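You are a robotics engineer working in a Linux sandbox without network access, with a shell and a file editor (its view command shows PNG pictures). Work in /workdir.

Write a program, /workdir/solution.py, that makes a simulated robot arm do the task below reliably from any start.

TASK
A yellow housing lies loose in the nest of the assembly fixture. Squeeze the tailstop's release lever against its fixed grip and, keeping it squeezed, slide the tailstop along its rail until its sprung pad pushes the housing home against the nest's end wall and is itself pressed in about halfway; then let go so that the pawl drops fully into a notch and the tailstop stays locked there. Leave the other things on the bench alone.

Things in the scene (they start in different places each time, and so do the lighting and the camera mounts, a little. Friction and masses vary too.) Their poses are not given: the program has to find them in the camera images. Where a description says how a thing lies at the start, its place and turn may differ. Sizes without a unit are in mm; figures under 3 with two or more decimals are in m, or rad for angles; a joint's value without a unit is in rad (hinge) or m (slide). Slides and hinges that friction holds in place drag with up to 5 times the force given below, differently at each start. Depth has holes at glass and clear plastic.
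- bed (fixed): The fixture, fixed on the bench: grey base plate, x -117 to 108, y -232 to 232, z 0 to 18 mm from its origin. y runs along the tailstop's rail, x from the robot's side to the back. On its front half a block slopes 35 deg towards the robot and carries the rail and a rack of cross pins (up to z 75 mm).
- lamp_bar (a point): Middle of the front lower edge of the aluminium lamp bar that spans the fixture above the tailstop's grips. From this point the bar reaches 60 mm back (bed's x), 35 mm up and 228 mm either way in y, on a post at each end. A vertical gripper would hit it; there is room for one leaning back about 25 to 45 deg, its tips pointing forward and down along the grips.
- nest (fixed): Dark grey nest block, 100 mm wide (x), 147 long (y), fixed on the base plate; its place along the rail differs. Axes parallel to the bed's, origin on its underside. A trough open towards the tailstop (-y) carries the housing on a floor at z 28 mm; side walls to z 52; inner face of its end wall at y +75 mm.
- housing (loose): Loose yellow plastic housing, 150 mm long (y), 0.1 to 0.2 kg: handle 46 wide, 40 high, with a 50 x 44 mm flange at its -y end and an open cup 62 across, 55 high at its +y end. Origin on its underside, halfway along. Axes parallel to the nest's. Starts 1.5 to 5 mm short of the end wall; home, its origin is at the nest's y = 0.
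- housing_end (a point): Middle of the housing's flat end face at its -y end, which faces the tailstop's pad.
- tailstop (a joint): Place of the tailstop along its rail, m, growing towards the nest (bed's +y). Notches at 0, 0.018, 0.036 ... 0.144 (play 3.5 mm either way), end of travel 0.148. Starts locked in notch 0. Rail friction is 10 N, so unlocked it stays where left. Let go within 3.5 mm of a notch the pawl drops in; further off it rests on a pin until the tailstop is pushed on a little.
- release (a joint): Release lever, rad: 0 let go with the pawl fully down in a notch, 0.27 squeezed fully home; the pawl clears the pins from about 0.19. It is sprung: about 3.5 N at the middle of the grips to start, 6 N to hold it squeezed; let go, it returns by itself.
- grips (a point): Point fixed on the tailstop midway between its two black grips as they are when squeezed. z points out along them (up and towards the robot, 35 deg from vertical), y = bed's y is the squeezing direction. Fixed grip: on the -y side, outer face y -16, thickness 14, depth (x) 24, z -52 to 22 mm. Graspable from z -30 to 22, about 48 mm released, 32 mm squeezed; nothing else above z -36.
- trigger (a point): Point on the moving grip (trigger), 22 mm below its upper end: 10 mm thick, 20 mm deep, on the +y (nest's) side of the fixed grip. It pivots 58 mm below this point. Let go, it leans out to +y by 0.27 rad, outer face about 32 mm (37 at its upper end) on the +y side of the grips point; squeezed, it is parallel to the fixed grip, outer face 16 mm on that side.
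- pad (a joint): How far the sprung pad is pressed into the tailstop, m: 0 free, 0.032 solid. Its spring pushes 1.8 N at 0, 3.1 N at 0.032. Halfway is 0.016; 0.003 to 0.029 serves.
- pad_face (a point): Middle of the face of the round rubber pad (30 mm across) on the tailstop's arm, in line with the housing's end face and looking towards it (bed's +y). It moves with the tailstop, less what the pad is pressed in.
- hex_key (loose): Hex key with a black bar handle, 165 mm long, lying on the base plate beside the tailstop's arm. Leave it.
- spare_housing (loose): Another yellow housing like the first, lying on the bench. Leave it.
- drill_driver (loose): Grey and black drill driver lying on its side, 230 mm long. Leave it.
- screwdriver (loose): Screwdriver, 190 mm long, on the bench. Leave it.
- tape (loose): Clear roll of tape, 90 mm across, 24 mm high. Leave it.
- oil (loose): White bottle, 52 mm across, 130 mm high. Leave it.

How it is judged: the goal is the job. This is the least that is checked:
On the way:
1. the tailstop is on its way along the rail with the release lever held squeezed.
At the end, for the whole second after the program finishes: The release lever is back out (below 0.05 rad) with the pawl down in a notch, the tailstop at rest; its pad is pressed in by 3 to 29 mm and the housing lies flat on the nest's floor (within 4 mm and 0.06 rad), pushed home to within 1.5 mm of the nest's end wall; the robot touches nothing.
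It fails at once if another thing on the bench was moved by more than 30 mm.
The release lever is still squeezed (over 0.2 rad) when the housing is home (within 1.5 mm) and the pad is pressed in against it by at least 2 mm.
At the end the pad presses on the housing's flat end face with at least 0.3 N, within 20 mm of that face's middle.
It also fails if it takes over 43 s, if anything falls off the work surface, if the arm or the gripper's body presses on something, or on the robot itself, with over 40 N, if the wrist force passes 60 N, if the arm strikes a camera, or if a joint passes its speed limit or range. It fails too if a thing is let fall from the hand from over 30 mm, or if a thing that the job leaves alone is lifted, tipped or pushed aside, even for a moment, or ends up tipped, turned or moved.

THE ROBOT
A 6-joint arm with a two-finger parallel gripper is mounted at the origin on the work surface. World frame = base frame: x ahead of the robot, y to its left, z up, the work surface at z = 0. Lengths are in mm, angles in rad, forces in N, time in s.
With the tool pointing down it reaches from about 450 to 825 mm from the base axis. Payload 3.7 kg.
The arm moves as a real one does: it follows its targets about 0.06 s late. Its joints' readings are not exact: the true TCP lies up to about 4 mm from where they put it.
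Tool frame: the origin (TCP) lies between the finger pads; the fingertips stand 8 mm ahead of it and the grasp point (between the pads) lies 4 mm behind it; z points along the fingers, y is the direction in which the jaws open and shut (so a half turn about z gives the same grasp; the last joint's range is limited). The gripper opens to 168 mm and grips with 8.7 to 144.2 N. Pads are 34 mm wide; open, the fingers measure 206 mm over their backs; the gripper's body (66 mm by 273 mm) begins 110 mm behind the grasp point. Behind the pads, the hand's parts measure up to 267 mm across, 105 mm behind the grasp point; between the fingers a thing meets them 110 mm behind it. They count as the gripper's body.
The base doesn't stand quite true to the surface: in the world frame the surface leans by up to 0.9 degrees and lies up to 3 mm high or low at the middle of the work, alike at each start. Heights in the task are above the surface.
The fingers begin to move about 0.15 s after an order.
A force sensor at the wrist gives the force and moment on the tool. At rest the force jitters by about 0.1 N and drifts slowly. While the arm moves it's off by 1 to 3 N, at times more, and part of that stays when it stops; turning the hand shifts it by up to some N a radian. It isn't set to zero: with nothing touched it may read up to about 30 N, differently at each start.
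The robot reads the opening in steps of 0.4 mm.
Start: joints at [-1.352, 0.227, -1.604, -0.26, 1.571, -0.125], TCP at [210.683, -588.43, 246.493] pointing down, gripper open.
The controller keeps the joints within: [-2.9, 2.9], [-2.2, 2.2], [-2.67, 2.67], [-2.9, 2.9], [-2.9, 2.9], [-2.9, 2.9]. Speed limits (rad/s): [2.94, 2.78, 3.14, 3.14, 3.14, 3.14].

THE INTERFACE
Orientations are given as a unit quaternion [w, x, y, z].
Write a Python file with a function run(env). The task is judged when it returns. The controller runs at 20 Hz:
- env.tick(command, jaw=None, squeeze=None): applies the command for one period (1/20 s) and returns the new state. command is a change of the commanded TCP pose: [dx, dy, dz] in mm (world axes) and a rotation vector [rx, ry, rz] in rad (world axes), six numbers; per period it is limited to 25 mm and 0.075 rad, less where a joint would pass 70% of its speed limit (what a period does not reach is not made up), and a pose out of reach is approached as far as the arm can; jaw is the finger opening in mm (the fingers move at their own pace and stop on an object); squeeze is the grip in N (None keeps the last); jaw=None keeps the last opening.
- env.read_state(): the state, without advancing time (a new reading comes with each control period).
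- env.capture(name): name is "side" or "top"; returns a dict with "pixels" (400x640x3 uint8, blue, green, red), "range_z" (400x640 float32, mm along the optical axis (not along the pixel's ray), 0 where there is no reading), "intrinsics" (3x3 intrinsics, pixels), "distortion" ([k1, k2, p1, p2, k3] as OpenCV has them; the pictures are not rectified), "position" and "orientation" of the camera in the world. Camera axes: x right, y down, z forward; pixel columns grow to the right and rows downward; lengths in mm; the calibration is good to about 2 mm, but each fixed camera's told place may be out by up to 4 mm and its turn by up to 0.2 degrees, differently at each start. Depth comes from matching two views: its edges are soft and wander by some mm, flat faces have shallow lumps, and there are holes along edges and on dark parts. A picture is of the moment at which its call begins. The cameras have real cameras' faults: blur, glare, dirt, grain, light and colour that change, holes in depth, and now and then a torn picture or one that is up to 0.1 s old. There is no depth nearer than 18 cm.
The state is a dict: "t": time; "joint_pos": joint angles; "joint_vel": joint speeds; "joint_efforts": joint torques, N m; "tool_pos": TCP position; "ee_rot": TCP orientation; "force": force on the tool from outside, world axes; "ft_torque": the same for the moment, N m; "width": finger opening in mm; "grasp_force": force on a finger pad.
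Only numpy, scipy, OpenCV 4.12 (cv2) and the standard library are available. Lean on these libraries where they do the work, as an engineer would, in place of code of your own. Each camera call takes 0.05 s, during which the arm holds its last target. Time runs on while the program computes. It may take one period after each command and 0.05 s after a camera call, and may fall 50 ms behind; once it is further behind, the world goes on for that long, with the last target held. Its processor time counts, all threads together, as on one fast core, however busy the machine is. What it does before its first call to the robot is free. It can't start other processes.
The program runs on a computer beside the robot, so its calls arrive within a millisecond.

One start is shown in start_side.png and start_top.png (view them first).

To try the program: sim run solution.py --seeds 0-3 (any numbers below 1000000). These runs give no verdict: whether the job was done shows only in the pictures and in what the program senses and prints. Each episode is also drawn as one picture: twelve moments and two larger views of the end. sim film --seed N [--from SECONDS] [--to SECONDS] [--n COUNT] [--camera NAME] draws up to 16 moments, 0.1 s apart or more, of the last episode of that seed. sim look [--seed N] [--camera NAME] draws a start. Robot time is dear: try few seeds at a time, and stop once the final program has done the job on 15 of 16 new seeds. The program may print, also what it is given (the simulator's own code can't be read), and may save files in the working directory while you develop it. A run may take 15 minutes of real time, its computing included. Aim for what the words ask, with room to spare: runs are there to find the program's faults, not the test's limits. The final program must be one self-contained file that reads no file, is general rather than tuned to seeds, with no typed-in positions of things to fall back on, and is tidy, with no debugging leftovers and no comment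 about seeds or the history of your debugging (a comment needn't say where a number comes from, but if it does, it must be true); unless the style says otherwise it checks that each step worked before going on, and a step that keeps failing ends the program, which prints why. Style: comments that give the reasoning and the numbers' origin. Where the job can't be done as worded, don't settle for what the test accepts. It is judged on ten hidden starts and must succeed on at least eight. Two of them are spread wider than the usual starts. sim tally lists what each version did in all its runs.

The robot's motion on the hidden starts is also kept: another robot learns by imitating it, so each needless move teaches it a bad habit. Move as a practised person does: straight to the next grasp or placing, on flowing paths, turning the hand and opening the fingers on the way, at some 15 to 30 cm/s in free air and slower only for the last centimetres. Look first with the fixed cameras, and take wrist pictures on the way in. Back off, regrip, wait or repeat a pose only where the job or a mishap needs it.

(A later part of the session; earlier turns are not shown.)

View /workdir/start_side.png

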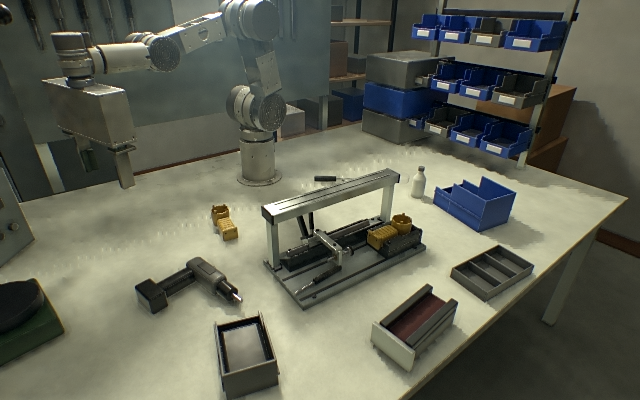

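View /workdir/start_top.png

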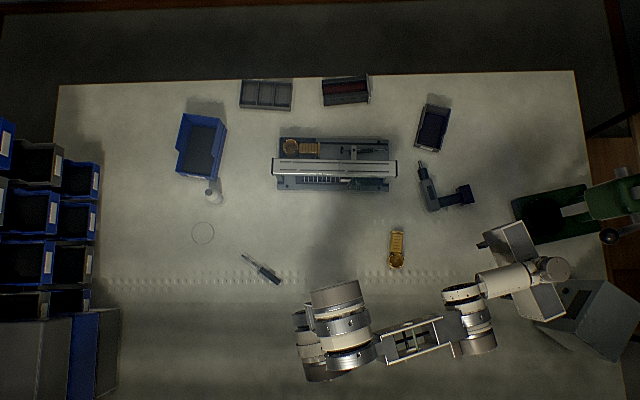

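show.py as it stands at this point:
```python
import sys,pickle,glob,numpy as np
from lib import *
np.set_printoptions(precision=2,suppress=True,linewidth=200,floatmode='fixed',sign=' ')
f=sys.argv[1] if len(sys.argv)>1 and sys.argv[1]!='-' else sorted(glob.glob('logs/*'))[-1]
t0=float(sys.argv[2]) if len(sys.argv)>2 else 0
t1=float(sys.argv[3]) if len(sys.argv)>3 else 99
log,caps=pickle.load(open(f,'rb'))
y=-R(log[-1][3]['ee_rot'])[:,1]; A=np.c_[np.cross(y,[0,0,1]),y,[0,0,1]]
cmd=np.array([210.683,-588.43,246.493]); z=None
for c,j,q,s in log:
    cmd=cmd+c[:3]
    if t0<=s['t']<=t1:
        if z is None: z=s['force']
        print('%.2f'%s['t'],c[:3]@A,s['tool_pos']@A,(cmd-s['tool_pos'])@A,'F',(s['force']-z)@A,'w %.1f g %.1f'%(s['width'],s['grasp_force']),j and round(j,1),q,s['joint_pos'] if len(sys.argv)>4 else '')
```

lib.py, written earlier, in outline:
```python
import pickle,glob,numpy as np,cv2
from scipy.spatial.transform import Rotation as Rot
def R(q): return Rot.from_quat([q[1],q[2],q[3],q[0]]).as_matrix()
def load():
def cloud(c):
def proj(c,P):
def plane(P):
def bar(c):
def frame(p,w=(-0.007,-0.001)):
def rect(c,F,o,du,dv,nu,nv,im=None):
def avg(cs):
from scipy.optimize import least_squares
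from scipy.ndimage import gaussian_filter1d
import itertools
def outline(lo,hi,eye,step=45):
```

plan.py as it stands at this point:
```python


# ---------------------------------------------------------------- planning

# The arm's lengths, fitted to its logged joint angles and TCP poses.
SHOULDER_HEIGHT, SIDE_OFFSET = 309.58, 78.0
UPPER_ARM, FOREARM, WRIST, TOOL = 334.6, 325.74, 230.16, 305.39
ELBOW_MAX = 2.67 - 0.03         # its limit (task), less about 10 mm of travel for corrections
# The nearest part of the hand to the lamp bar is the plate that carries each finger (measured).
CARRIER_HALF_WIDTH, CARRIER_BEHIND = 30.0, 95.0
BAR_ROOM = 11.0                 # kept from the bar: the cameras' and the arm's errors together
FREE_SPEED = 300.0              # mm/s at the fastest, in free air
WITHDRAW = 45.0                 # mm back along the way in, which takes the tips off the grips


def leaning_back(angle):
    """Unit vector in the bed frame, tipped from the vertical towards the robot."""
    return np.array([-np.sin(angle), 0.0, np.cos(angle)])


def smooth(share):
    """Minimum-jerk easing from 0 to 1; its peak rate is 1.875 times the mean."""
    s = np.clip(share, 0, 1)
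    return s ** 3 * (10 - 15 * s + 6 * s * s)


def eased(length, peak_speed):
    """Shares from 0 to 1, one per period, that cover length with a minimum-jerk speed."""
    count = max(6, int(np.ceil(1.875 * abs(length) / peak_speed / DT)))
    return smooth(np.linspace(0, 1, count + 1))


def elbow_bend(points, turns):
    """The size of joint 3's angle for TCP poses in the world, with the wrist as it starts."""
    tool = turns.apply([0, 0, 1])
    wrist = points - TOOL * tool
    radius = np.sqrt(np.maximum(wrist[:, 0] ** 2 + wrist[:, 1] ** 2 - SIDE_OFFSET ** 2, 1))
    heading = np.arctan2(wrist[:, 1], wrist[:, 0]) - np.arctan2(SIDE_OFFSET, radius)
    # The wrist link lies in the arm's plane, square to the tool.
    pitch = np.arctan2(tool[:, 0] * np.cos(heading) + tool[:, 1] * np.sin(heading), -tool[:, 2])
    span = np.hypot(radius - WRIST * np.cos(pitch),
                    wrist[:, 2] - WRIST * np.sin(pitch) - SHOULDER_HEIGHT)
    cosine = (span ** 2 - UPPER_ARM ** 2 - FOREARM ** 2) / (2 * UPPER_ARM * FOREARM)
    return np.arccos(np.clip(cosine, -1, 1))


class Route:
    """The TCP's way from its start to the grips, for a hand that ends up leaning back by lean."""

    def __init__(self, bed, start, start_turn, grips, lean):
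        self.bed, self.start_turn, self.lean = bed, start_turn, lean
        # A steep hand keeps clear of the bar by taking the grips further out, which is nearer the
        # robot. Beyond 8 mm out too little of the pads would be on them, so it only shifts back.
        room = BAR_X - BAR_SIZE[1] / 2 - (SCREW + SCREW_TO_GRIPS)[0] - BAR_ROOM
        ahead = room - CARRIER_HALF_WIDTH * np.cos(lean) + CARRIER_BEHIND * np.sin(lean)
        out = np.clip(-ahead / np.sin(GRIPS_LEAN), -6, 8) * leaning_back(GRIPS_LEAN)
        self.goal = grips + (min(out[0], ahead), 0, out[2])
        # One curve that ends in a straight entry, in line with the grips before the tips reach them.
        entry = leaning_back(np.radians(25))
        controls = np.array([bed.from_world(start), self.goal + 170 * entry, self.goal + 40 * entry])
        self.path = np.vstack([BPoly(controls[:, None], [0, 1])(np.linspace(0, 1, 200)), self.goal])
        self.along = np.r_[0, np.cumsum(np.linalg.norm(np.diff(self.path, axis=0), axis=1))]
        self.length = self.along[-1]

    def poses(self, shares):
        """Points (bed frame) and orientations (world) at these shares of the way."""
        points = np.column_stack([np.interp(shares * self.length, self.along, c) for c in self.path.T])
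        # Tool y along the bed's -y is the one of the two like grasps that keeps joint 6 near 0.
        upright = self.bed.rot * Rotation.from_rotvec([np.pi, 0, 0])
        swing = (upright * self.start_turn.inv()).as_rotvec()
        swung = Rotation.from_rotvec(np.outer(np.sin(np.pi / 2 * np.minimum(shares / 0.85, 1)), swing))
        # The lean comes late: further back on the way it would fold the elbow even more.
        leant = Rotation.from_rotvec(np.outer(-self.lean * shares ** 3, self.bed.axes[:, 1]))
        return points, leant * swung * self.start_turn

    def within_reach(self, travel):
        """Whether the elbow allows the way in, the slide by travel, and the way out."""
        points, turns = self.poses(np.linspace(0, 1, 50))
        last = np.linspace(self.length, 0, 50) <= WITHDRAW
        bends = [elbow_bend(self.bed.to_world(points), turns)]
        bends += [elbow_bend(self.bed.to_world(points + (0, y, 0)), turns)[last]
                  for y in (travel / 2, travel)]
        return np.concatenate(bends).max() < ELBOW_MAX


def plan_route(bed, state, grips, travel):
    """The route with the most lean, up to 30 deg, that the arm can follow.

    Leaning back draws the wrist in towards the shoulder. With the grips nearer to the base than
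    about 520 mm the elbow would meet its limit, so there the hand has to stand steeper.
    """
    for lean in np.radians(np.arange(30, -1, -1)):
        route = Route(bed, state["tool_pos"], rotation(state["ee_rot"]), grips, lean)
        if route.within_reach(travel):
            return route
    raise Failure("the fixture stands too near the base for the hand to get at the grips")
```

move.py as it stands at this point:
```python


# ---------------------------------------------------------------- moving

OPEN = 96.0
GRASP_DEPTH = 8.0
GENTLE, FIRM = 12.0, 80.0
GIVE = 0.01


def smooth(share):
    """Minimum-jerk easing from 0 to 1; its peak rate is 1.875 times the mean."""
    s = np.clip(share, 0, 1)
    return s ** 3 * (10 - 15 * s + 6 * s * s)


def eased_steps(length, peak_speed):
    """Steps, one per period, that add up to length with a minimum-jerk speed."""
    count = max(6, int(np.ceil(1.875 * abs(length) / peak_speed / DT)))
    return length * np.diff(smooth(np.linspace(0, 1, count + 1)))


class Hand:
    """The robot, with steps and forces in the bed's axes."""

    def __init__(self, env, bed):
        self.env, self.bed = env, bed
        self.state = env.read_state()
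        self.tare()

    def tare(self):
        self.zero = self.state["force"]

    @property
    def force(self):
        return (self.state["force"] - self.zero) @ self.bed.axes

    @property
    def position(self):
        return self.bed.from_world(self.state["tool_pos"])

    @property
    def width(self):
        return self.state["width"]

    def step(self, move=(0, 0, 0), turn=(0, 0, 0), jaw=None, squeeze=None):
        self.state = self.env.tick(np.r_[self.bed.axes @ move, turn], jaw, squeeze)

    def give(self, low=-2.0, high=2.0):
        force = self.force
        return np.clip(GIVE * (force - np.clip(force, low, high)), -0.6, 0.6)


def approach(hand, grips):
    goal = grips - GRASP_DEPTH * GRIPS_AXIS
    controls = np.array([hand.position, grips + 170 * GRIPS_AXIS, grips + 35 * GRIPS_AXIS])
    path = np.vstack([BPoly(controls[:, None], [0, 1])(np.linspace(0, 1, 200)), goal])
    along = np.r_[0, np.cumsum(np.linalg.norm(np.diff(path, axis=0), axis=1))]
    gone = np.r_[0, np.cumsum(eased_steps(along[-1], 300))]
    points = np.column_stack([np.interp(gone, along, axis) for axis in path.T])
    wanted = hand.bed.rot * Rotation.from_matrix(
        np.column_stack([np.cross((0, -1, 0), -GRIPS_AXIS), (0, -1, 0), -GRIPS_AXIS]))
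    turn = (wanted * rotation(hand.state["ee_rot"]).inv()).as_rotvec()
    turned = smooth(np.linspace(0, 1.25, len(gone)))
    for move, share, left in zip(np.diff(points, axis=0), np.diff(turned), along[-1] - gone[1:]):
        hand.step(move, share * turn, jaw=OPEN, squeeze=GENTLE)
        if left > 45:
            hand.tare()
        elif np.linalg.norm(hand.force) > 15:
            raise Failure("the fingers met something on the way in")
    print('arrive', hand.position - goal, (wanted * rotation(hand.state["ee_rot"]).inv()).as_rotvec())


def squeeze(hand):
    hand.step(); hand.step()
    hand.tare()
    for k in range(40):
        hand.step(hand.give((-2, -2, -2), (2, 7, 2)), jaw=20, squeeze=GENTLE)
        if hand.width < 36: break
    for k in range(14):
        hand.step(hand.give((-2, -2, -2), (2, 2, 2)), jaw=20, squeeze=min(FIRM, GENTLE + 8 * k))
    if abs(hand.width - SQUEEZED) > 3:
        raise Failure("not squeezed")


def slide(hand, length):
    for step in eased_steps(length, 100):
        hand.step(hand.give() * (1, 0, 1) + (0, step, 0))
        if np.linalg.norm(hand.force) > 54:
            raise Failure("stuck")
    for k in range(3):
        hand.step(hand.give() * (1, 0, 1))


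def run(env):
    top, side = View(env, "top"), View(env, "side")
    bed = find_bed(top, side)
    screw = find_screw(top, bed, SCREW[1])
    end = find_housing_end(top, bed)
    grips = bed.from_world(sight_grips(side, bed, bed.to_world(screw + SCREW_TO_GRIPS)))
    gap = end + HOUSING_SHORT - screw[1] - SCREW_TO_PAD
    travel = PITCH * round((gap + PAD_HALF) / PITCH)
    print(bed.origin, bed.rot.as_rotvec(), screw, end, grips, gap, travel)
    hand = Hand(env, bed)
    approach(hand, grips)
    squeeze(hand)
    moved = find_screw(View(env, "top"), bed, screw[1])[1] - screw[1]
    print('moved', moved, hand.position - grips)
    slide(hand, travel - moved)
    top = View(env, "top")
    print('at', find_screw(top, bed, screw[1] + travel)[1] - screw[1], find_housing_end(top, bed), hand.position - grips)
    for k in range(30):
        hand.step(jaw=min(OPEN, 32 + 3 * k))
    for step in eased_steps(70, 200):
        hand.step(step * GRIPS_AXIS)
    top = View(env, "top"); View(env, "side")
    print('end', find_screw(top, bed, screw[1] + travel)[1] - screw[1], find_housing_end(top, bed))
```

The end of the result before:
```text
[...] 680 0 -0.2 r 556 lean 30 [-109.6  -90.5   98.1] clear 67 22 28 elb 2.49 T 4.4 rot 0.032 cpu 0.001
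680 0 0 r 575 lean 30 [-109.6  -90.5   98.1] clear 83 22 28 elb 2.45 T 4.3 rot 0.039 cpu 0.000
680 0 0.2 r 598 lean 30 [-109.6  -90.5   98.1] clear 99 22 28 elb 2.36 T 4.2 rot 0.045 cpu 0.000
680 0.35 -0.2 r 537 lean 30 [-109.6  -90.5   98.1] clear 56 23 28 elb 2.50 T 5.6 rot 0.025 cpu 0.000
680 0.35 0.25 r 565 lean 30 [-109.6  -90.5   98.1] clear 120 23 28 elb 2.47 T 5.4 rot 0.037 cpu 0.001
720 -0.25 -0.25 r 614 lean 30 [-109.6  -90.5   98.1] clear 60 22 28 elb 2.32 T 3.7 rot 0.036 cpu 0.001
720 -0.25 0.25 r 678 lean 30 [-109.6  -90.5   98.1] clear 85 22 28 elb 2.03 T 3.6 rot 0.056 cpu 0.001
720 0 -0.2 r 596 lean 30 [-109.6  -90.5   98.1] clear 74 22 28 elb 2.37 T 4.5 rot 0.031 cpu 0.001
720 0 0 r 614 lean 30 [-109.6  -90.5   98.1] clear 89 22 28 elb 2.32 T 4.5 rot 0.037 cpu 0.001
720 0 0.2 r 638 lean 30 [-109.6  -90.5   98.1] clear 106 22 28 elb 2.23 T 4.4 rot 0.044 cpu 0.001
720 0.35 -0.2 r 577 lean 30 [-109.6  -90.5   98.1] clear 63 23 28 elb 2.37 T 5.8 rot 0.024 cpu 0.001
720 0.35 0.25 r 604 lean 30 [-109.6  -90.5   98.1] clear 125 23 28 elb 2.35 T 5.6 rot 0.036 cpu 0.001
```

```bash
cd /workdir; python3 - <<'E'
s=open('move.py').read()
a=s.index('def smooth'); b=s.index('class Hand')
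s=s[:a]+s[b:]
a=s.index('def approach'); b=s.index('def squeeze')
s=s[:a]+'''def steps(route, shares):
    points, turns = route.poses(shares)
    return zip(np.diff(points, axis=0), (turns[1:] * turns[:-1].inv()).as_rotvec())


def approach(hand, route):
    shares = eased(route.length, FREE_SPEED)
    for share, (move, turn) in zip(shares[1:], steps(route, shares)):
        hand.step(move, turn, jaw=OPEN, squeeze=GENTLE)
        if (1 - share) * route.length > 100:
            hand.tare()
        elif np.linalg.norm(hand.force) > 15:
            raise Failure("the fingers met something on the way in")
    print('arrive', hand.position - route.goal)


'''+s[b:]
s=s.replace("in eased_steps(length, 100)","in length * np.diff(eased(length, 100))")
s=s.replace('''    approach(hand, grips)''','''    route = plan_route(bed, hand.state, grips, travel); print('lean', np.degrees(route.lean), route.goal - grips)
    approach(hand, route)''')
s=s.replace('''    for step in eased_steps(70, 200):
        hand.step(step * GRIPS_AXIS)''','''    for move, turn in steps(route, 1 - eased(WITHDRAW, 150) * WITHDRAW / route.length):
        hand.step(move, turn)''')
open('move.py','w').write(s)
E
cat see.py plan.py move.py wrap.py > dev.py; sim run dev.py --seeds 4; python3 show.py - 3.9
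```

```text
seed 4: ran (11.45 s)
  peaks (forces smoothed over 0.04 s; joint_speed as a share of its limit): {'wrist_N': 16.85, 'joint_speed': 0.51}
  printed:
    [662.69 -36.79  -0.53] [-0.    0.01 -0.17] [ 31. -80.  97.] 27.0 [-113.13  -89.3   103.  ] 59.75 72.0
    lean 29.999999999999996 [ 3.44  0.   -4.91]
    arrive [ 0.17 -0.1   1.3 ]
    moved -2.5 [ 4.05  1.61 -3.92]
    at 67.0 31.0 [ 4.   71.97 -4.21]
    end 67.0 31.0
    logs/r1799221198_9454.pkl t 10.05
seed 4 drawn, picture: /workdir/pics/film_24_4.png
1 run
3.90 [ 1.24  0.00 -2.71] [543.61 -14.56 108.96] [ 3.18 -1.39 -1.15] F [ 0.00  0.00  0.00] w 96.1 g 0.0 96.0 12.0 
3.95 [ 1.05  0.00 -2.28] [544.94 -14.57 106.26] [ 2.90 -1.38 -0.73] F [ 0.07  0.08  0.76] w 96.1 g 0.0 96.0 12.0 
4.00 [ 0.86  0.00 -1.88] [546.07 -14.57 104.03] [ 2.63 -1.38 -0.37] F [ 0.64 -0.51  0.60] w 96.1 g 0.0 96.0 12.0 
4.05 [ 0.69  0.00 -1.50] [547.01 -14.58 102.23] [ 2.37 -1.37 -0.08] F [ 0.43  0.40  0.16] w 96.1 g 0.0 96.0 12.0 
4.10 [ 0.53  0.00 -1.16] [547.80 -14.58 100.84] [ 2.12 -1.36  0.15] F [ 0.84  0.23  0.49] w 96.1 g 0.0 96.0 12.0 
4.15 [ 0.39  0.00 -0.85] [548.48 -14.60  99.87] [ 1.82 -1.35  0.27] F [ 0.41 -0.20  1.06] w 96.1 g 0.0 96.0 12.0 
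4.20 [ 0.27  0.00 -0.59] [549.17 -14.70  99.36] [ 1.40 -1.24  0.19] F [ 0.85  0.09  1.10] w 96.1 g 0.0 96.0 12.0 
4.25 [ 0.17  0.00 -0.36] [549.80 -14.93  99.21] [ 0.94 -1.01 -0.02] F [ 0.82  0.17  0.84] w 96.1 g 0.0 96.0 12.0 
4.30 [ 0.09  0.00 -0.19] [550.29 -15.19  99.27] [ 0.53 -0.75 -0.27] F [ 0.96  0.19  0.64] w 96.1 g 0.0 96.0 12.0 
4.35 [ 0.03  0.00 -0.07] [550.64 -15.43  99.45] [ 0.22 -0.51 -0.52] F [ 0.72  0.18  1.16] w 96.1 g 0.0 96.0 12.0 
4.40 [ 0.00  0.00 -0.01] [550.88 -15.63  99.68] [-0.01 -0.31 -0.77] F [ 0.73  0.18  1.64] w 96.1 g 0.0 96.0 12.0 
4.45 [ 0.00  0.00  0.00] [551.02 -15.76  99.86] [-0.15 -0.18 -0.94] F [ 0.76  0.23  1.64] w 96.1 g 0.0 None None 
4.50 [ 0.00  0.00  0.00] [551.07 -15.85  99.90] [-0.20 -0.09 -0.99] F [ 0.75  0.41  1.43] w 96.1 g 0.0 None None 
4.55 [ 0.00  0.00  0.00] [551.11 -15.91  99.93] [-0.24 -0.03 -1.02] F [ 0.75  0.52  1.41] w 96.1 g 0.0 20 12.0 
4.60 [ 0.00  0.00  0.00] [551.14 -15.95  99.93] [-0.27  0.01 -1.02] F [ 0.68  0.42  1.49] w 96.1 g 0.0 20 12.0 
4.65 [ 0.00  0.00  0.00] [551.13 -15.97  99.83] [-0.26  0.02 -0.92] F [ 0.91  0.48  1.58] w 96.1 g 0.0 20 12.0 
4.70 [ 0.00  0.00  0.00] [551.08 -15.97  99.66] [-0.22  0.03 -0.75] F [ 0.99  0.32  1.55] w 92.6 g 0.0 20 12.0 
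4.75 [ 0.00  0.00  0.00] [551.02 -15.97  99.45] [-0.15  0.02 -0.54] F [ 1.06  0.34  1.70] w 86.4 g 0.0 20 12.0 
4.80 [ 0.00  0.00  0.00] [551.07 -15.49  99.38] [-0.20 -0.46 -0.47] F [-0.63  4.15  5.06] w 79.0 g 2.0 20 12.0 
4.85 [ 0.00 -0.00  0.02] [551.13 -14.93  99.36] [-0.27 -1.01 -0.43] F [-2.45  5.50  4.79] w 71.6 g 2.4 20 12.0 
4.90 [-0.01 -0.00  0.01] [551.12 -14.90  99.31] [-0.26 -1.04 -0.37] F [-2.64  5.11  4.49] w 63.8 g 2.4 20 12.0 
4.95 [-0.01 -0.00  0.01] [551.11 -14.90  99.30] [-0.27 -1.04 -0.35] F [-2.93  5.33  4.74] w 56.0 g 2.5 20 12.0 
5.00 [-0.02 -0.00  0.01] [551.13 -14.85  99.31] [-0.30 -1.09 -0.35] F [-2.75  5.93  4.98] w 48.2 g 2.7 20 12.0 
5.05 [-0.02 -0.00  0.02] [551.18 -14.56  99.35] [-0.37 -1.38 -0.37] F [-4.14  5.55  6.17] w 40.5 g 6.1 20 12.0 
5.10 [-0.03 -0.00  0.03] [551.35 -13.24  99.41] [-0.57 -2.70 -0.40] F [-6.03 14.72  1.93] w 32.7 g 6.3 20 12.0 
5.15 [-0.05  0.12  0.00] [551.34 -13.32  99.41] [-0.61 -2.50 -0.40] F [-5.02 11.31  1.87] w 31.9 g 12.0 20 12.0 
5.20 [-0.04  0.09  0.00] [551.34 -13.38  99.41] [-0.64 -2.35 -0.40] F [-3.56  9.64  1.36] w 31.5 g 20.0 20 20.0 
5.25 [-0.02  0.07  0.00] [551.33 -13.45  99.41] [-0.66 -2.21 -0.40] F [-1.53  8.75  0.64] w 31.5 g 28.0 20 28.0 
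5.30 [-0.00  0.06 -0.00] [551.32 -13.52  99.40] [-0.66 -2.07 -0.40] F [ 0.47  7.71  0.10] w 31.1 g 36.0 20 36.0 
5.35 [-0.00  0.05 -0.00] [551.32 -13.59  99.40] [-0.65 -1.95 -0.39] F [ 2.48  6.70 -0.53] w 31.1 g 44.0 20 44.0 
5.40 [-0.00  0.04 -0.00] [551.31 -13.66  99.40] [-0.64 -1.84 -0.39] F [ 4.32  6.06 -1.22] w 30.7 g 52.0 20 52.0 
5.45 [ 0.02  0.04 -0.01] [551.30 -13.73  99.40] [-0.62 -1.73 -0.40] F [ 6.05  5.25 -1.89] w 30.7 g 60.0 20 60.0 
5.50 [ 0.03  0.03 -0.01] [551.30 -13.81  99.40] [-0.58 -1.63 -0.41] F [ 7.80  4.33 -2.09] w 30.3 g 68.0 20 68.0 
5.55 [ 0.05  0.02 -0.02] [551.30 -13.88  99.40] [-0.54 -1.53 -0.42] F [ 6.87  3.78 -1.49] w 30.3 g 76.1 20 76.0 
5.60 [ 0.04  0.01 -0.01] [551.31 -13.92  99.39] [-0.50 -1.48 -0.42] F [ 4.48  3.85  0.71] w 30.3 g 80.1 20 80.0 
5.65 [ 0.02  0.01 -0.00] [551.31 -13.92  99.38] [-0.49 -1.46 -0.42] F [ 3.56  3.95  1.51] w 30.3 g 80.1 20 80.0 
5.70 [ 0.01  0.02 -0.00] [551.31 -13.93  99.38] [-0.47 -1.44 -0.42] F [ 4.69  4.82  1.44] w 30.3 g 80.1 20 80.0 
5.75 [ 0.02  0.02 -0.00] [551.31 -13.93  99.38] [-0.46 -1.42 -0.42] F [ 4.63  4.48  1.01] w 30.3 g 80.1 20 80.0 
5.80 [ 0.02  0.02 -0.00] [551.31 -13.92  99.38] [-0.44 -1.40 -0.41] F [ 4.28  4.18  0.82] w 30.3 g 80.1 20 80.0 
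6.00 [ 0.02  0.03 -0.00] [551.31 -13.93  99.38] [-0.42 -1.37 -0.41] F [ 4.42  4.40  0.56] w 30.3 g 80.1 None None 
6.05 [ 0.02  0.21 -0.00] [551.31 -13.92  99.38] [-0.41 -1.16 -0.41] F [ 4.97  4.08  0.41] w 30.3 g 80.1 None None 
6.10 [ 0.02  0.53 -0.00] [551.32 -13.91  99.37] [-0.39 -0.64 -0.41] F [ 3.82  3.38  1.32] w 30.3 g 80.2 None None 
6.15 [ 0.01  0.96 -0.00] [551.32 -13.89  99.36] [-0.38  0.30 -0.40] F [ 6.32  1.63 -0.09] w 30.3 g 80.2 None None 
6.20 [ 0.03  1.45 -0.00] [551.32 -13.84  99.35] [-0.35  1.70 -0.39] F [ 9.81 -2.86 -1.94] w 30.3 g 80.3 None None 
6.25 [ 0.07  1.99 -0.02] [551.33 -13.77  99.32] [-0.29  3.62 -0.38] F [ 12.64 -10.13  -4.24] w 30.3 g 80.5 None None 
6.30 [ 0.09  2.54 -0.04] [551.36 -13.22  99.29] [-0.23  5.60 -0.38] F [  8.90 -13.48  -2.59] w 30.3 g 80.8 None None 
6.35 [ 0.06  3.07 -0.02] [551.37 -11.26  99.27] [-0.19  6.71 -0.39] F [  4.01 -13.43   0.11] w 30.3 g 80.9 None None 
6.40 [ 0.01  3.57 -0.00] [551.37  -8.40  99.25] [-0.18  7.42 -0.38] F [  4.02 -12.98   1.69] w 30.3 g 80.9 None None 
6.45 [ 0.01  4.01 -0.00] [551.36  -4.93  99.24] [-0.16  7.96 -0.36] F [  2.79 -13.03   1.15] w 30.3 g 80.9 None None 
6.50 [-0.01  4.38 -0.00] [551.35  -0.95  99.22] [-0.16  8.36 -0.36] F [  1.73 -11.78   1.77] w 30.3 g 80.9 None None 
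6.55 [-0.01  4.67 -0.01] [ 551.33    3.45   99.21] [-0.15  8.64 -0.34] F [  2.66 -12.09   2.83] w 30.3 g 80.9 None None 
6.60 [-0.01  4.87 -0.01] [ 551.32    8.16   99.19] [-0.15  8.79 -0.33] F [  0.82 -11.97   2.80] w 30.3 g 80.9 None None 
6.65 [-0.01  4.97 -0.01] [ 551.30   13.11   99.17] [-0.14  8.81 -0.31] F [  0.36 -12.52   3.58] w 30.3 g 80.9 None None 
6.70 [-0.01  4.97 -0.00] [ 551.28   18.19   99.15] [-0.13  8.71 -0.30] F [  0.10 -12.43   3.50] w 30.3 g 80.9 None None 
6.75 [-0.01  4.87 -0.00] [ 551.26   23.29   99.13] [-0.12  8.48 -0.28] F [ -1.74 -11.84   4.43] w 30.3 g 80.9 None None 
6.80 [-0.01  4.67  0.00] [ 551.24   28.31   99.12] [-0.11  8.13 -0.27] F [ -0.89 -10.92   0.96] w 30.3 g 80.9 None None 
6.85 [-0.01  4.38 -0.00] [ 551.21   33.19   99.12] [-0.09  7.63 -0.27] F [  2.81 -11.24  -2.34] w 30.3 g 80.9 None None 
6.90 [-0.01  4.01 -0.02] [ 551.20   37.77   99.10] [-0.08  7.06 -0.27] F [  2.16 -10.79  -0.50] w 30.3 g 80.9 None None 
6.95 [-0.01  3.57 -0.00] [ 551.18   41.94   99.08] [-0.07  6.45 -0.26] F [  1.61 -10.50   0.91] w 30.3 g 80.8 None None 
7.00 [-0.01  3.07 -0.00] [ 551.16   45.68   99.06] [-0.06  5.78 -0.25] F [  1.54 -11.19   0.12] w 30.3 g 80.9 None None 
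7.05 [-0.00  2.54 -0.00] [ 551.15   48.84   99.05] [-0.05  5.15 -0.24] F [  0.55 -10.97   0.30] w 30.3 g 81.0 None None 
7.10 [-0.00  1.99 -0.00] [ 551.14   51.23   99.04] [-0.05  4.75 -0.23] F [  1.50 -13.65  -1.32] w 30.7 g 80.9 None None 
7.15 [-0.00  1.45 -0.01] [ 551.14   53.24   99.03] [-0.04  4.20 -0.23] F [  1.23 -13.73  -0.84] w 30.7 g 80.9 None None 
7.20 [-0.00  0.96 -0.00] [ 551.13   54.76   99.02] [-0.04  3.64 -0.22] F [  0.87 -13.33  -0.78] w 30.7 g 80.9 None None 
7.25 [-0.00  0.53 -0.00] [ 551.13   55.76   99.02] [-0.04  3.18 -0.22] F [  0.77 -13.22  -0.58] w 30.7 g 80.9 None None 
7.30 [-0.00  0.21 -0.00] [ 551.13   56.28   99.02] [-0.04  2.86 -0.22] F [  1.15 -13.28  -0.10] w 30.7 g 80.9 None None 
7.35 [-0.00  0.03 -0.00] [ 551.13   56.44   99.01] [-0.04  2.73 -0.22] F [  0.55 -13.39  -0.13] w 30.7 g 80.9 None None 
7.40 [ 0.00  0.00  0.00] [ 551.13   56.44   99.02] [-0.05  2.74 -0.22] F [  0.44 -13.23   0.09] w 30.7 g 80.9 None None 
7.45 [ 0.00  0.00  0.00] [ 551.13   56.44   99.01] [-0.04  2.74 -0.22] F [  0.31 -13.30   0.01] w 30.7 g 80.9 None None 
7.50 [ 0.00  0.00  0.00] [ 551.13   56.44   99.01] [-0.04  2.74 -0.22] F [  0.41 -13.16  -0.01] w 30.7 g 80.9 None None 
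7.70 [ 0.00  0.00  0.00] [ 551.13   56.44   99.02] [-0.04  2.74 -0.22] F [  0.48 -13.20  -0.03] w 30.7 g 80.9 32 None 
7.75 [ 0.00  0.00  0.00] [ 551.13   56.44   99.01] [-0.04  2.74 -0.22] F [  0.45 -13.21  -0.09] w 30.7 g 80.9 35 None 
7.80 [ 0.00  0.00  0.00] [ 551.13   56.44   99.02] [-0.05  2.74 -0.22] F [  0.42 -13.12   0.08] w 30.7 g 80.9 38 None 
7.85 [ 0.00  0.00  0.00] [ 551.15   56.96   98.98] [-0.06  2.22 -0.19] F [ 3.97 -2.71 -1.70] w 31.9 g 14.9 41 None 
7.90 [ 0.00  0.00  0.00] [ 551.16   57.86   98.98] [-0.07  1.31 -0.19] F [ 2.20  3.41 -0.55] w 33.8 g 3.8 44 None 
7.95 [ 0.00  0.00  0.00] [ 551.12   58.72   98.91] [-0.03  0.45 -0.11] F [ 2.07  5.54 -1.17] w 36.6 g 2.1 47 None 
8.00 [ 0.00  0.00  0.00] [ 551.12   59.02   98.93] [-0.03  0.15 -0.14] F [ 2.43  4.34 -1.09] w 39.3 g 1.7 50 None 
8.05 [ 0.00  0.00  0.00] [ 551.13   59.16   98.93] [-0.04  0.01 -0.14] F [ 2.74  3.84 -0.88] w 42.4 g 1.6 53 None 
8.10 [ 0.00  0.00  0.00] [ 551.12   59.22   98.90] [-0.03 -0.05 -0.11] F [ 2.51  3.58 -0.80] w 45.1 g 1.6 56 None 
8.15 [ 0.00  0.00  0.00] [ 551.11   59.23   98.87] [-0.02 -0.06 -0.08] F [ 1.81  3.46 -0.64] w 48.2 g 1.5 59 None 
8.20 [ 0.00  0.00  0.00] [ 551.09   59.23   98.82] [-0.00 -0.05 -0.03] F [ 1.92  3.28 -0.84] w 51.3 g 1.4 62 None 
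8.25 [ 0.00  0.00  0.00] [ 551.08   59.23   98.79] [ 0.01 -0.05  0.00] F [ 1.74  3.29 -0.68] w 54.1 g 1.3 65 None 
8.30 [ 0.00  0.00  0.00] [ 551.07   59.23   98.77] [ 0.02 -0.05  0.02] F [ 1.57  3.26 -0.66] w 57.2 g 1.3 68 None 
8.35 [ 0.00  0.00  0.00] [ 551.06   59.23   98.76] [ 0.03 -0.05  0.03] F [ 1.41  2.99 -0.71] w 60.3 g 1.2 71 None 
8.40 [ 0.00  0.00  0.00] [ 551.06   59.22   98.76] [ 0.02 -0.05  0.03] F [ 1.37  2.96 -0.53] w 63.0 g 1.2 74 None 
8.45 [ 0.00  0.00  0.00] [ 551.06   59.22   98.76] [ 0.02 -0.05  0.03] F [ 1.38  2.85 -0.47] w 66.1 g 1.1 77 None 
8.50 [ 0.00  0.00  0.00] [ 551.07   59.04   98.78] [ 0.02  0.13  0.01] F [ 0.18  0.57  1.54] w 69.2 g 0.0 80 None 
8.55 [ 0.00  0.00  0.00] [ 551.09   58.87   98.79] [ 0.00  0.30  0.00] F [ 0.73  0.52  1.33] w 72.4 g 0.0 83 None 
8.60 [ 0.00  0.00  0.00] [ 551.10   58.87   98.80] [-0.01  0.30 -0.01] F [ 0.90  0.49  1.36] w 75.1 g 0.0 86 None 
8.65 [ 0.00  0.00  0.00] [ 551.10   58.87   98.81] [-0.02  0.31 -0.01] F [ 0.95  0.63  1.46] w 78.2 g 0.0 89 None 
8.70 [ 0.00  0.00  0.00] [ 551.10   58.87   98.80] [-0.02  0.30 -0.01] F [ 0.91  0.65  1.35] w 81.3 g 0.0 92 None 
8.75 [ 0.00  0.00  0.00] [ 551.10   58.87   98.80] [-0.02  0.31 -0.01] F [ 0.92  0.73  1.41] w 84.0 g 0.0 95 None 
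8.80 [ 0.00  0.00  0.00] [ 551.10   58.87   98.81] [-0.02  0.31 -0.01] F [ 0.97  0.66  1.49] w 87.1 g 0.0 96.0 None 
8.85 [ 0.00  0.00  0.00] [ 551.11   58.87   98.81] [-0.02  0.31 -0.01] F [ 0.85  0.69  1.47] w 90.2 g 0.0 96.0 None 
8.90 [ 0.00  0.00  0.00] [ 551.11   58.87   98.81] [-0.02  0.30 -0.01] F [ 0.90  0.60  1.48] w 93.4 g 0.0 96.0 None 
8.95 [ 0.00  0.00  0.00] [ 551.11   58.87   98.81] [-0.02  0.30 -0.01] F [ 0.88  0.61  1.58] w 94.9 g 0.0 96.0 None 
9.00 [ 0.00  0.00  0.00] [ 551.11   58.87   98.81] [-0.02  0.31 -0.01] F [ 0.98  0.54  1.42] w 95.7 g 0.0 96.0 None 
9.05 [ 0.00  0.00  0.00] [ 551.11   58.87   98.81] [-0.02  0.30 -0.01] F [ 0.72  0.69  1.51] w 95.7 g 0.0 96.0 None 
9.10 [ 0.00  0.00  0.00] [ 551.11   58.87   98.81] [-0.02  0.30 -0.01] F [ 0.94  0.69  1.53] w 96.1 g 0.0 96.0 None 
9.15 [ 0.00  0.00  0.00] [ 551.11   58.87   98.81] [-0.02  0.31 -0.01] F [ 0.85  0.72  1.46] w 96.1 g 0.0 96.0 None 
9.20 [-0.10 -0.00  0.21] [ 551.07   58.87   98.73] [-0.08  0.30  0.27] F [ 0.73  0.74  2.08] w 96.1 g 0.0 None None 
9.25 [-0.57 -0.00  1.24] [ 550.83   58.88   98.24] [-0.40  0.29  2.01] F [ 1.11  0.26  1.23] w 96.1 g 0.0 None None 
9.30 [-1.27 -0.00  2.78] [ 549.89   58.92   97.32] [-0.74  0.25  5.71] F [ 1.80  0.56  0.77] w 96.1 g 0.0 None None 
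9.35 [-1.99 -0.01  4.35] [ 547.71   58.99   96.84] [-0.56  0.17 10.54] F [ 1.10  0.60  0.33] w 96.1 g 0.0 None None 
9.40 [-2.56 -0.01  5.59] [ 544.87   58.96   98.46] [-0.28  0.19 14.51] F [ 0.25  0.94 -1.62] w 96.1 g 0.0 None None 
9.45 [-2.87 -0.01  6.27] [ 542.12   58.87  103.26] [-0.41  0.27 15.99] F [ 0.96  0.86 -1.25] w 96.1 g 0.0 None None 
9.50 [-2.87 -0.01  6.27] [ 539.92   58.76  111.11] [-1.08  0.37 14.41] F [ 0.92 -0.12 -0.38] w 96.1 g 0.0 None None 
9.55 [-2.56 -0.01  5.59] [ 538.38   58.69  120.95] [-2.11  0.43 10.17] F [ 1.63  0.79  2.98] w 96.1 g 0.0 None None 
9.60 [-1.99 -0.01  4.35] [ 537.44   58.67  131.19] [-3.15  0.44  4.28] F [ 0.54  0.64  3.47] w 96.1 g 0.0 None None 
9.65 [-1.30 -0.10  2.77] [ 536.83   58.67  140.07] [-3.85  0.35 -1.83] F [ 1.09 -0.44  4.85] w 96.1 g 0.0 None None 
9.70 [-0.59 -0.09  1.23] [ 536.21   58.66  146.06] [-3.82  0.27 -6.59] F [ 0.38  0.06  5.32] w 96.1 g 0.0 None None 
9.75 [-0.10 -0.02  0.21] [ 535.72   58.64  148.73] [-3.42  0.27 -9.05] F [ 0.66  0.26  5.12] w 96.1 g 0.0 None None
```

View /workdir/pics/film_24_4.png

```bash
cd /workdir; cat > v.py <<'E'
from lib import *
import see as S
class Env:
    def __init__(s,c): s.c={'top':list(c[0::2]),'side':list(c[1::2])}
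    def capture(s,n): return s.c[n].pop()
o=[]
for s,c in load():
    e=Env(c); top,side=S.View(e,'top'),S.View(e,'side'); bed=S.find_bed(top,side)
    scr=S.find_screw(top,bed,-80)
    r=[]
    for y0 in (-228,228):
        ys=y0+np.arange(-12,12,.25); p=top.plan(top.grey,bed,np.arange(-90,-52,2.),ys,200).mean(0); r.append(ys[p.argmin()])
    b=[]
    for x0,y0 in ((-100,190),(-100,-190),(97,-190)):
        xs=x0+np.arange(-18,18.1,.5); ys=y0+np.arange(-18,18.1,.5); x,y=np.mgrid[-8:8.1:.5,-8:8.1:.5]
        sc,(i,j)=S.best_match(top.plan(top.grey,bed,xs,ys,22),-np.exp(-(x*x+y*y)/32)); b+=[xs[i]+8,ys[j]+8]
    o.append((scr[1],scr[1]-np.mean(r),scr[1]-np.mean(b[1:4:2]))); print(o[-1],r,b)
print(np.mean(o,0),np.std(o,0))
E
python3 v.py | sed 's/np.float64//g'
```

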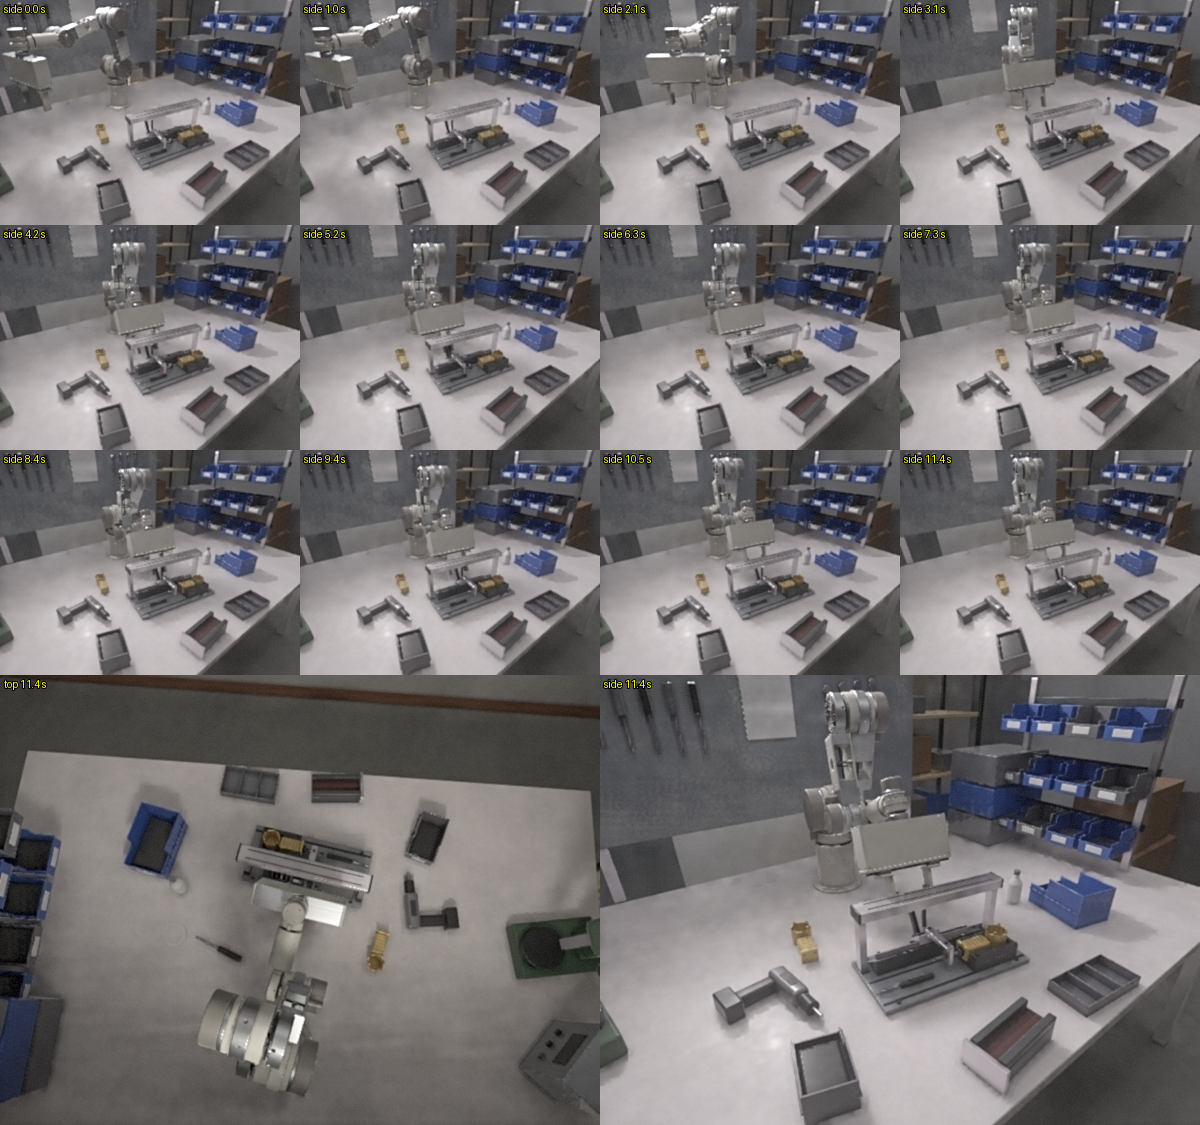

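```text
((-80.0), (-80.25), (-80.0)) [(-230.25), (230.75)] [(-103.5), (190.0), (-104.5), (-190.0), (96.5), (-190.0)]
((-81.5), (-82.125), (-81.5)) [(-228.75), (230.0)] [(-103.5), (189.5), (-106.0), (-189.5), (95.5), (-191.5)]
((-78.5), (-79.5), (-80.25)) [(-228.75), (230.75)] [(-104.5), (191.0), (-105.5), (-187.5), (95.5), (-188.5)]
((-80.0), (-80.875), (-80.25)) [(-228.25), (230.0)] [(-104.5), (190.0), (-105.0), (-189.5), (96.5), (-190.0)]
((-81.0), (-81.75), (-81.5)) [(-228.75), (230.25)] [(-105.5), (190.0), (-105.5), (-189.0), (96.0), (-189.5)]
((-80.0), (-81.75), (-81.5)) [(-227.25), (230.75)] [(-104.0), (190.5), (-107.0), (-187.5), (93.5), (-190.5)]
((-81.0), (-82.625), (-82.25)) [(-228.25), (231.5)] [(-105.0), (191.5), (-105.5), (-189.0), (87.0), (-189.5)]
((-80.5), (-80.5), (-78.5)) [(-229.5), (229.5)] [(-103.5), (188.0), (-94.5), (-192.0), (106.0), (-187.5)]
((-80.5), (-80.25), (-81.0)) [(-230.0), (229.5)] [(-105.0), (190.5), (-106.0), (-189.5), (87.0), (-189.5)]
((-80.5), (-82.0), (-81.25)) [(-227.25), (230.25)] [(-104.0), (190.5), (-105.5), (-189.0), (95.0), (-189.0)]
((-80.5), (-80.5), (-81.25)) [(-229.5), (229.5)] [(-104.0), (190.0), (-105.0), (-188.5), (96.5), (-189.5)]
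((-82.5), (-83.375), (-81.5)) [(-229.0), (230.75)] [(-104.0), (188.5), (-105.5), (-190.5), (96.0), (-191.0)]
((-80.5), (-83.25), (-82.0)) [(-226.0), (231.5)] [(-104.0), (191.0), (-107.5), (-188.0), (94.0), (-189.5)]
((-81.0), (-81.0), (-80.75)) [(-229.5), (229.5)] [(-104.0), (189.0), (-105.5), (-189.5), (95.5), (-191.0)]
((-80.5), (-83.125), (-81.25)) [(-227.0), (232.25)] [(-103.5), (190.5), (-105.5), (-189.0), (96.5), (-189.0)]
((-82.0), (-82.25), (-82.75)) [(-229.25), (229.75)] [(-105.0), (191.0), (-105.0), (-189.5), (87.0), (-188.5)]
((-83.5), (-83.375), (-84.5)) [(-230.25), (230.0)] [(-103.0), (192.0), (-107.5), (-190.0), (91.0), (-189.0)]
((-80.5), (-80.375), (-81.25)) [(-229.0), (228.75)] [(-104.0), (190.0), (-105.0), (-188.5), (95.0), (-188.5)]
((-83.0), (-83.875), (-84.25)) [(-228.75), (230.5)] [(-103.0), (191.0), (-106.0), (-188.5), (95.0), (-190.5)]
((-81.5), (-81.5), (-82.25)) [(-230.5), (230.5)] [(-105.5), (191.0), (-108.0), (-189.5), (87.0), (-189.5)]
((-82.5), (-83.125), (-83.25)) [(-228.5), (229.75)] [(-105.5), (190.0), (-104.5), (-188.5), (96.0), (-189.0)]
((-83.5), (-84.625), (-84.5)) [(-228.5), (230.75)] [(-104.0), (191.0), (-106.0), (-189.0), (93.0), (-190.5)]
[-81.13636364 -81.90909091 -81.70454545] [1.22643069 1.36055523 1.44724732]
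```

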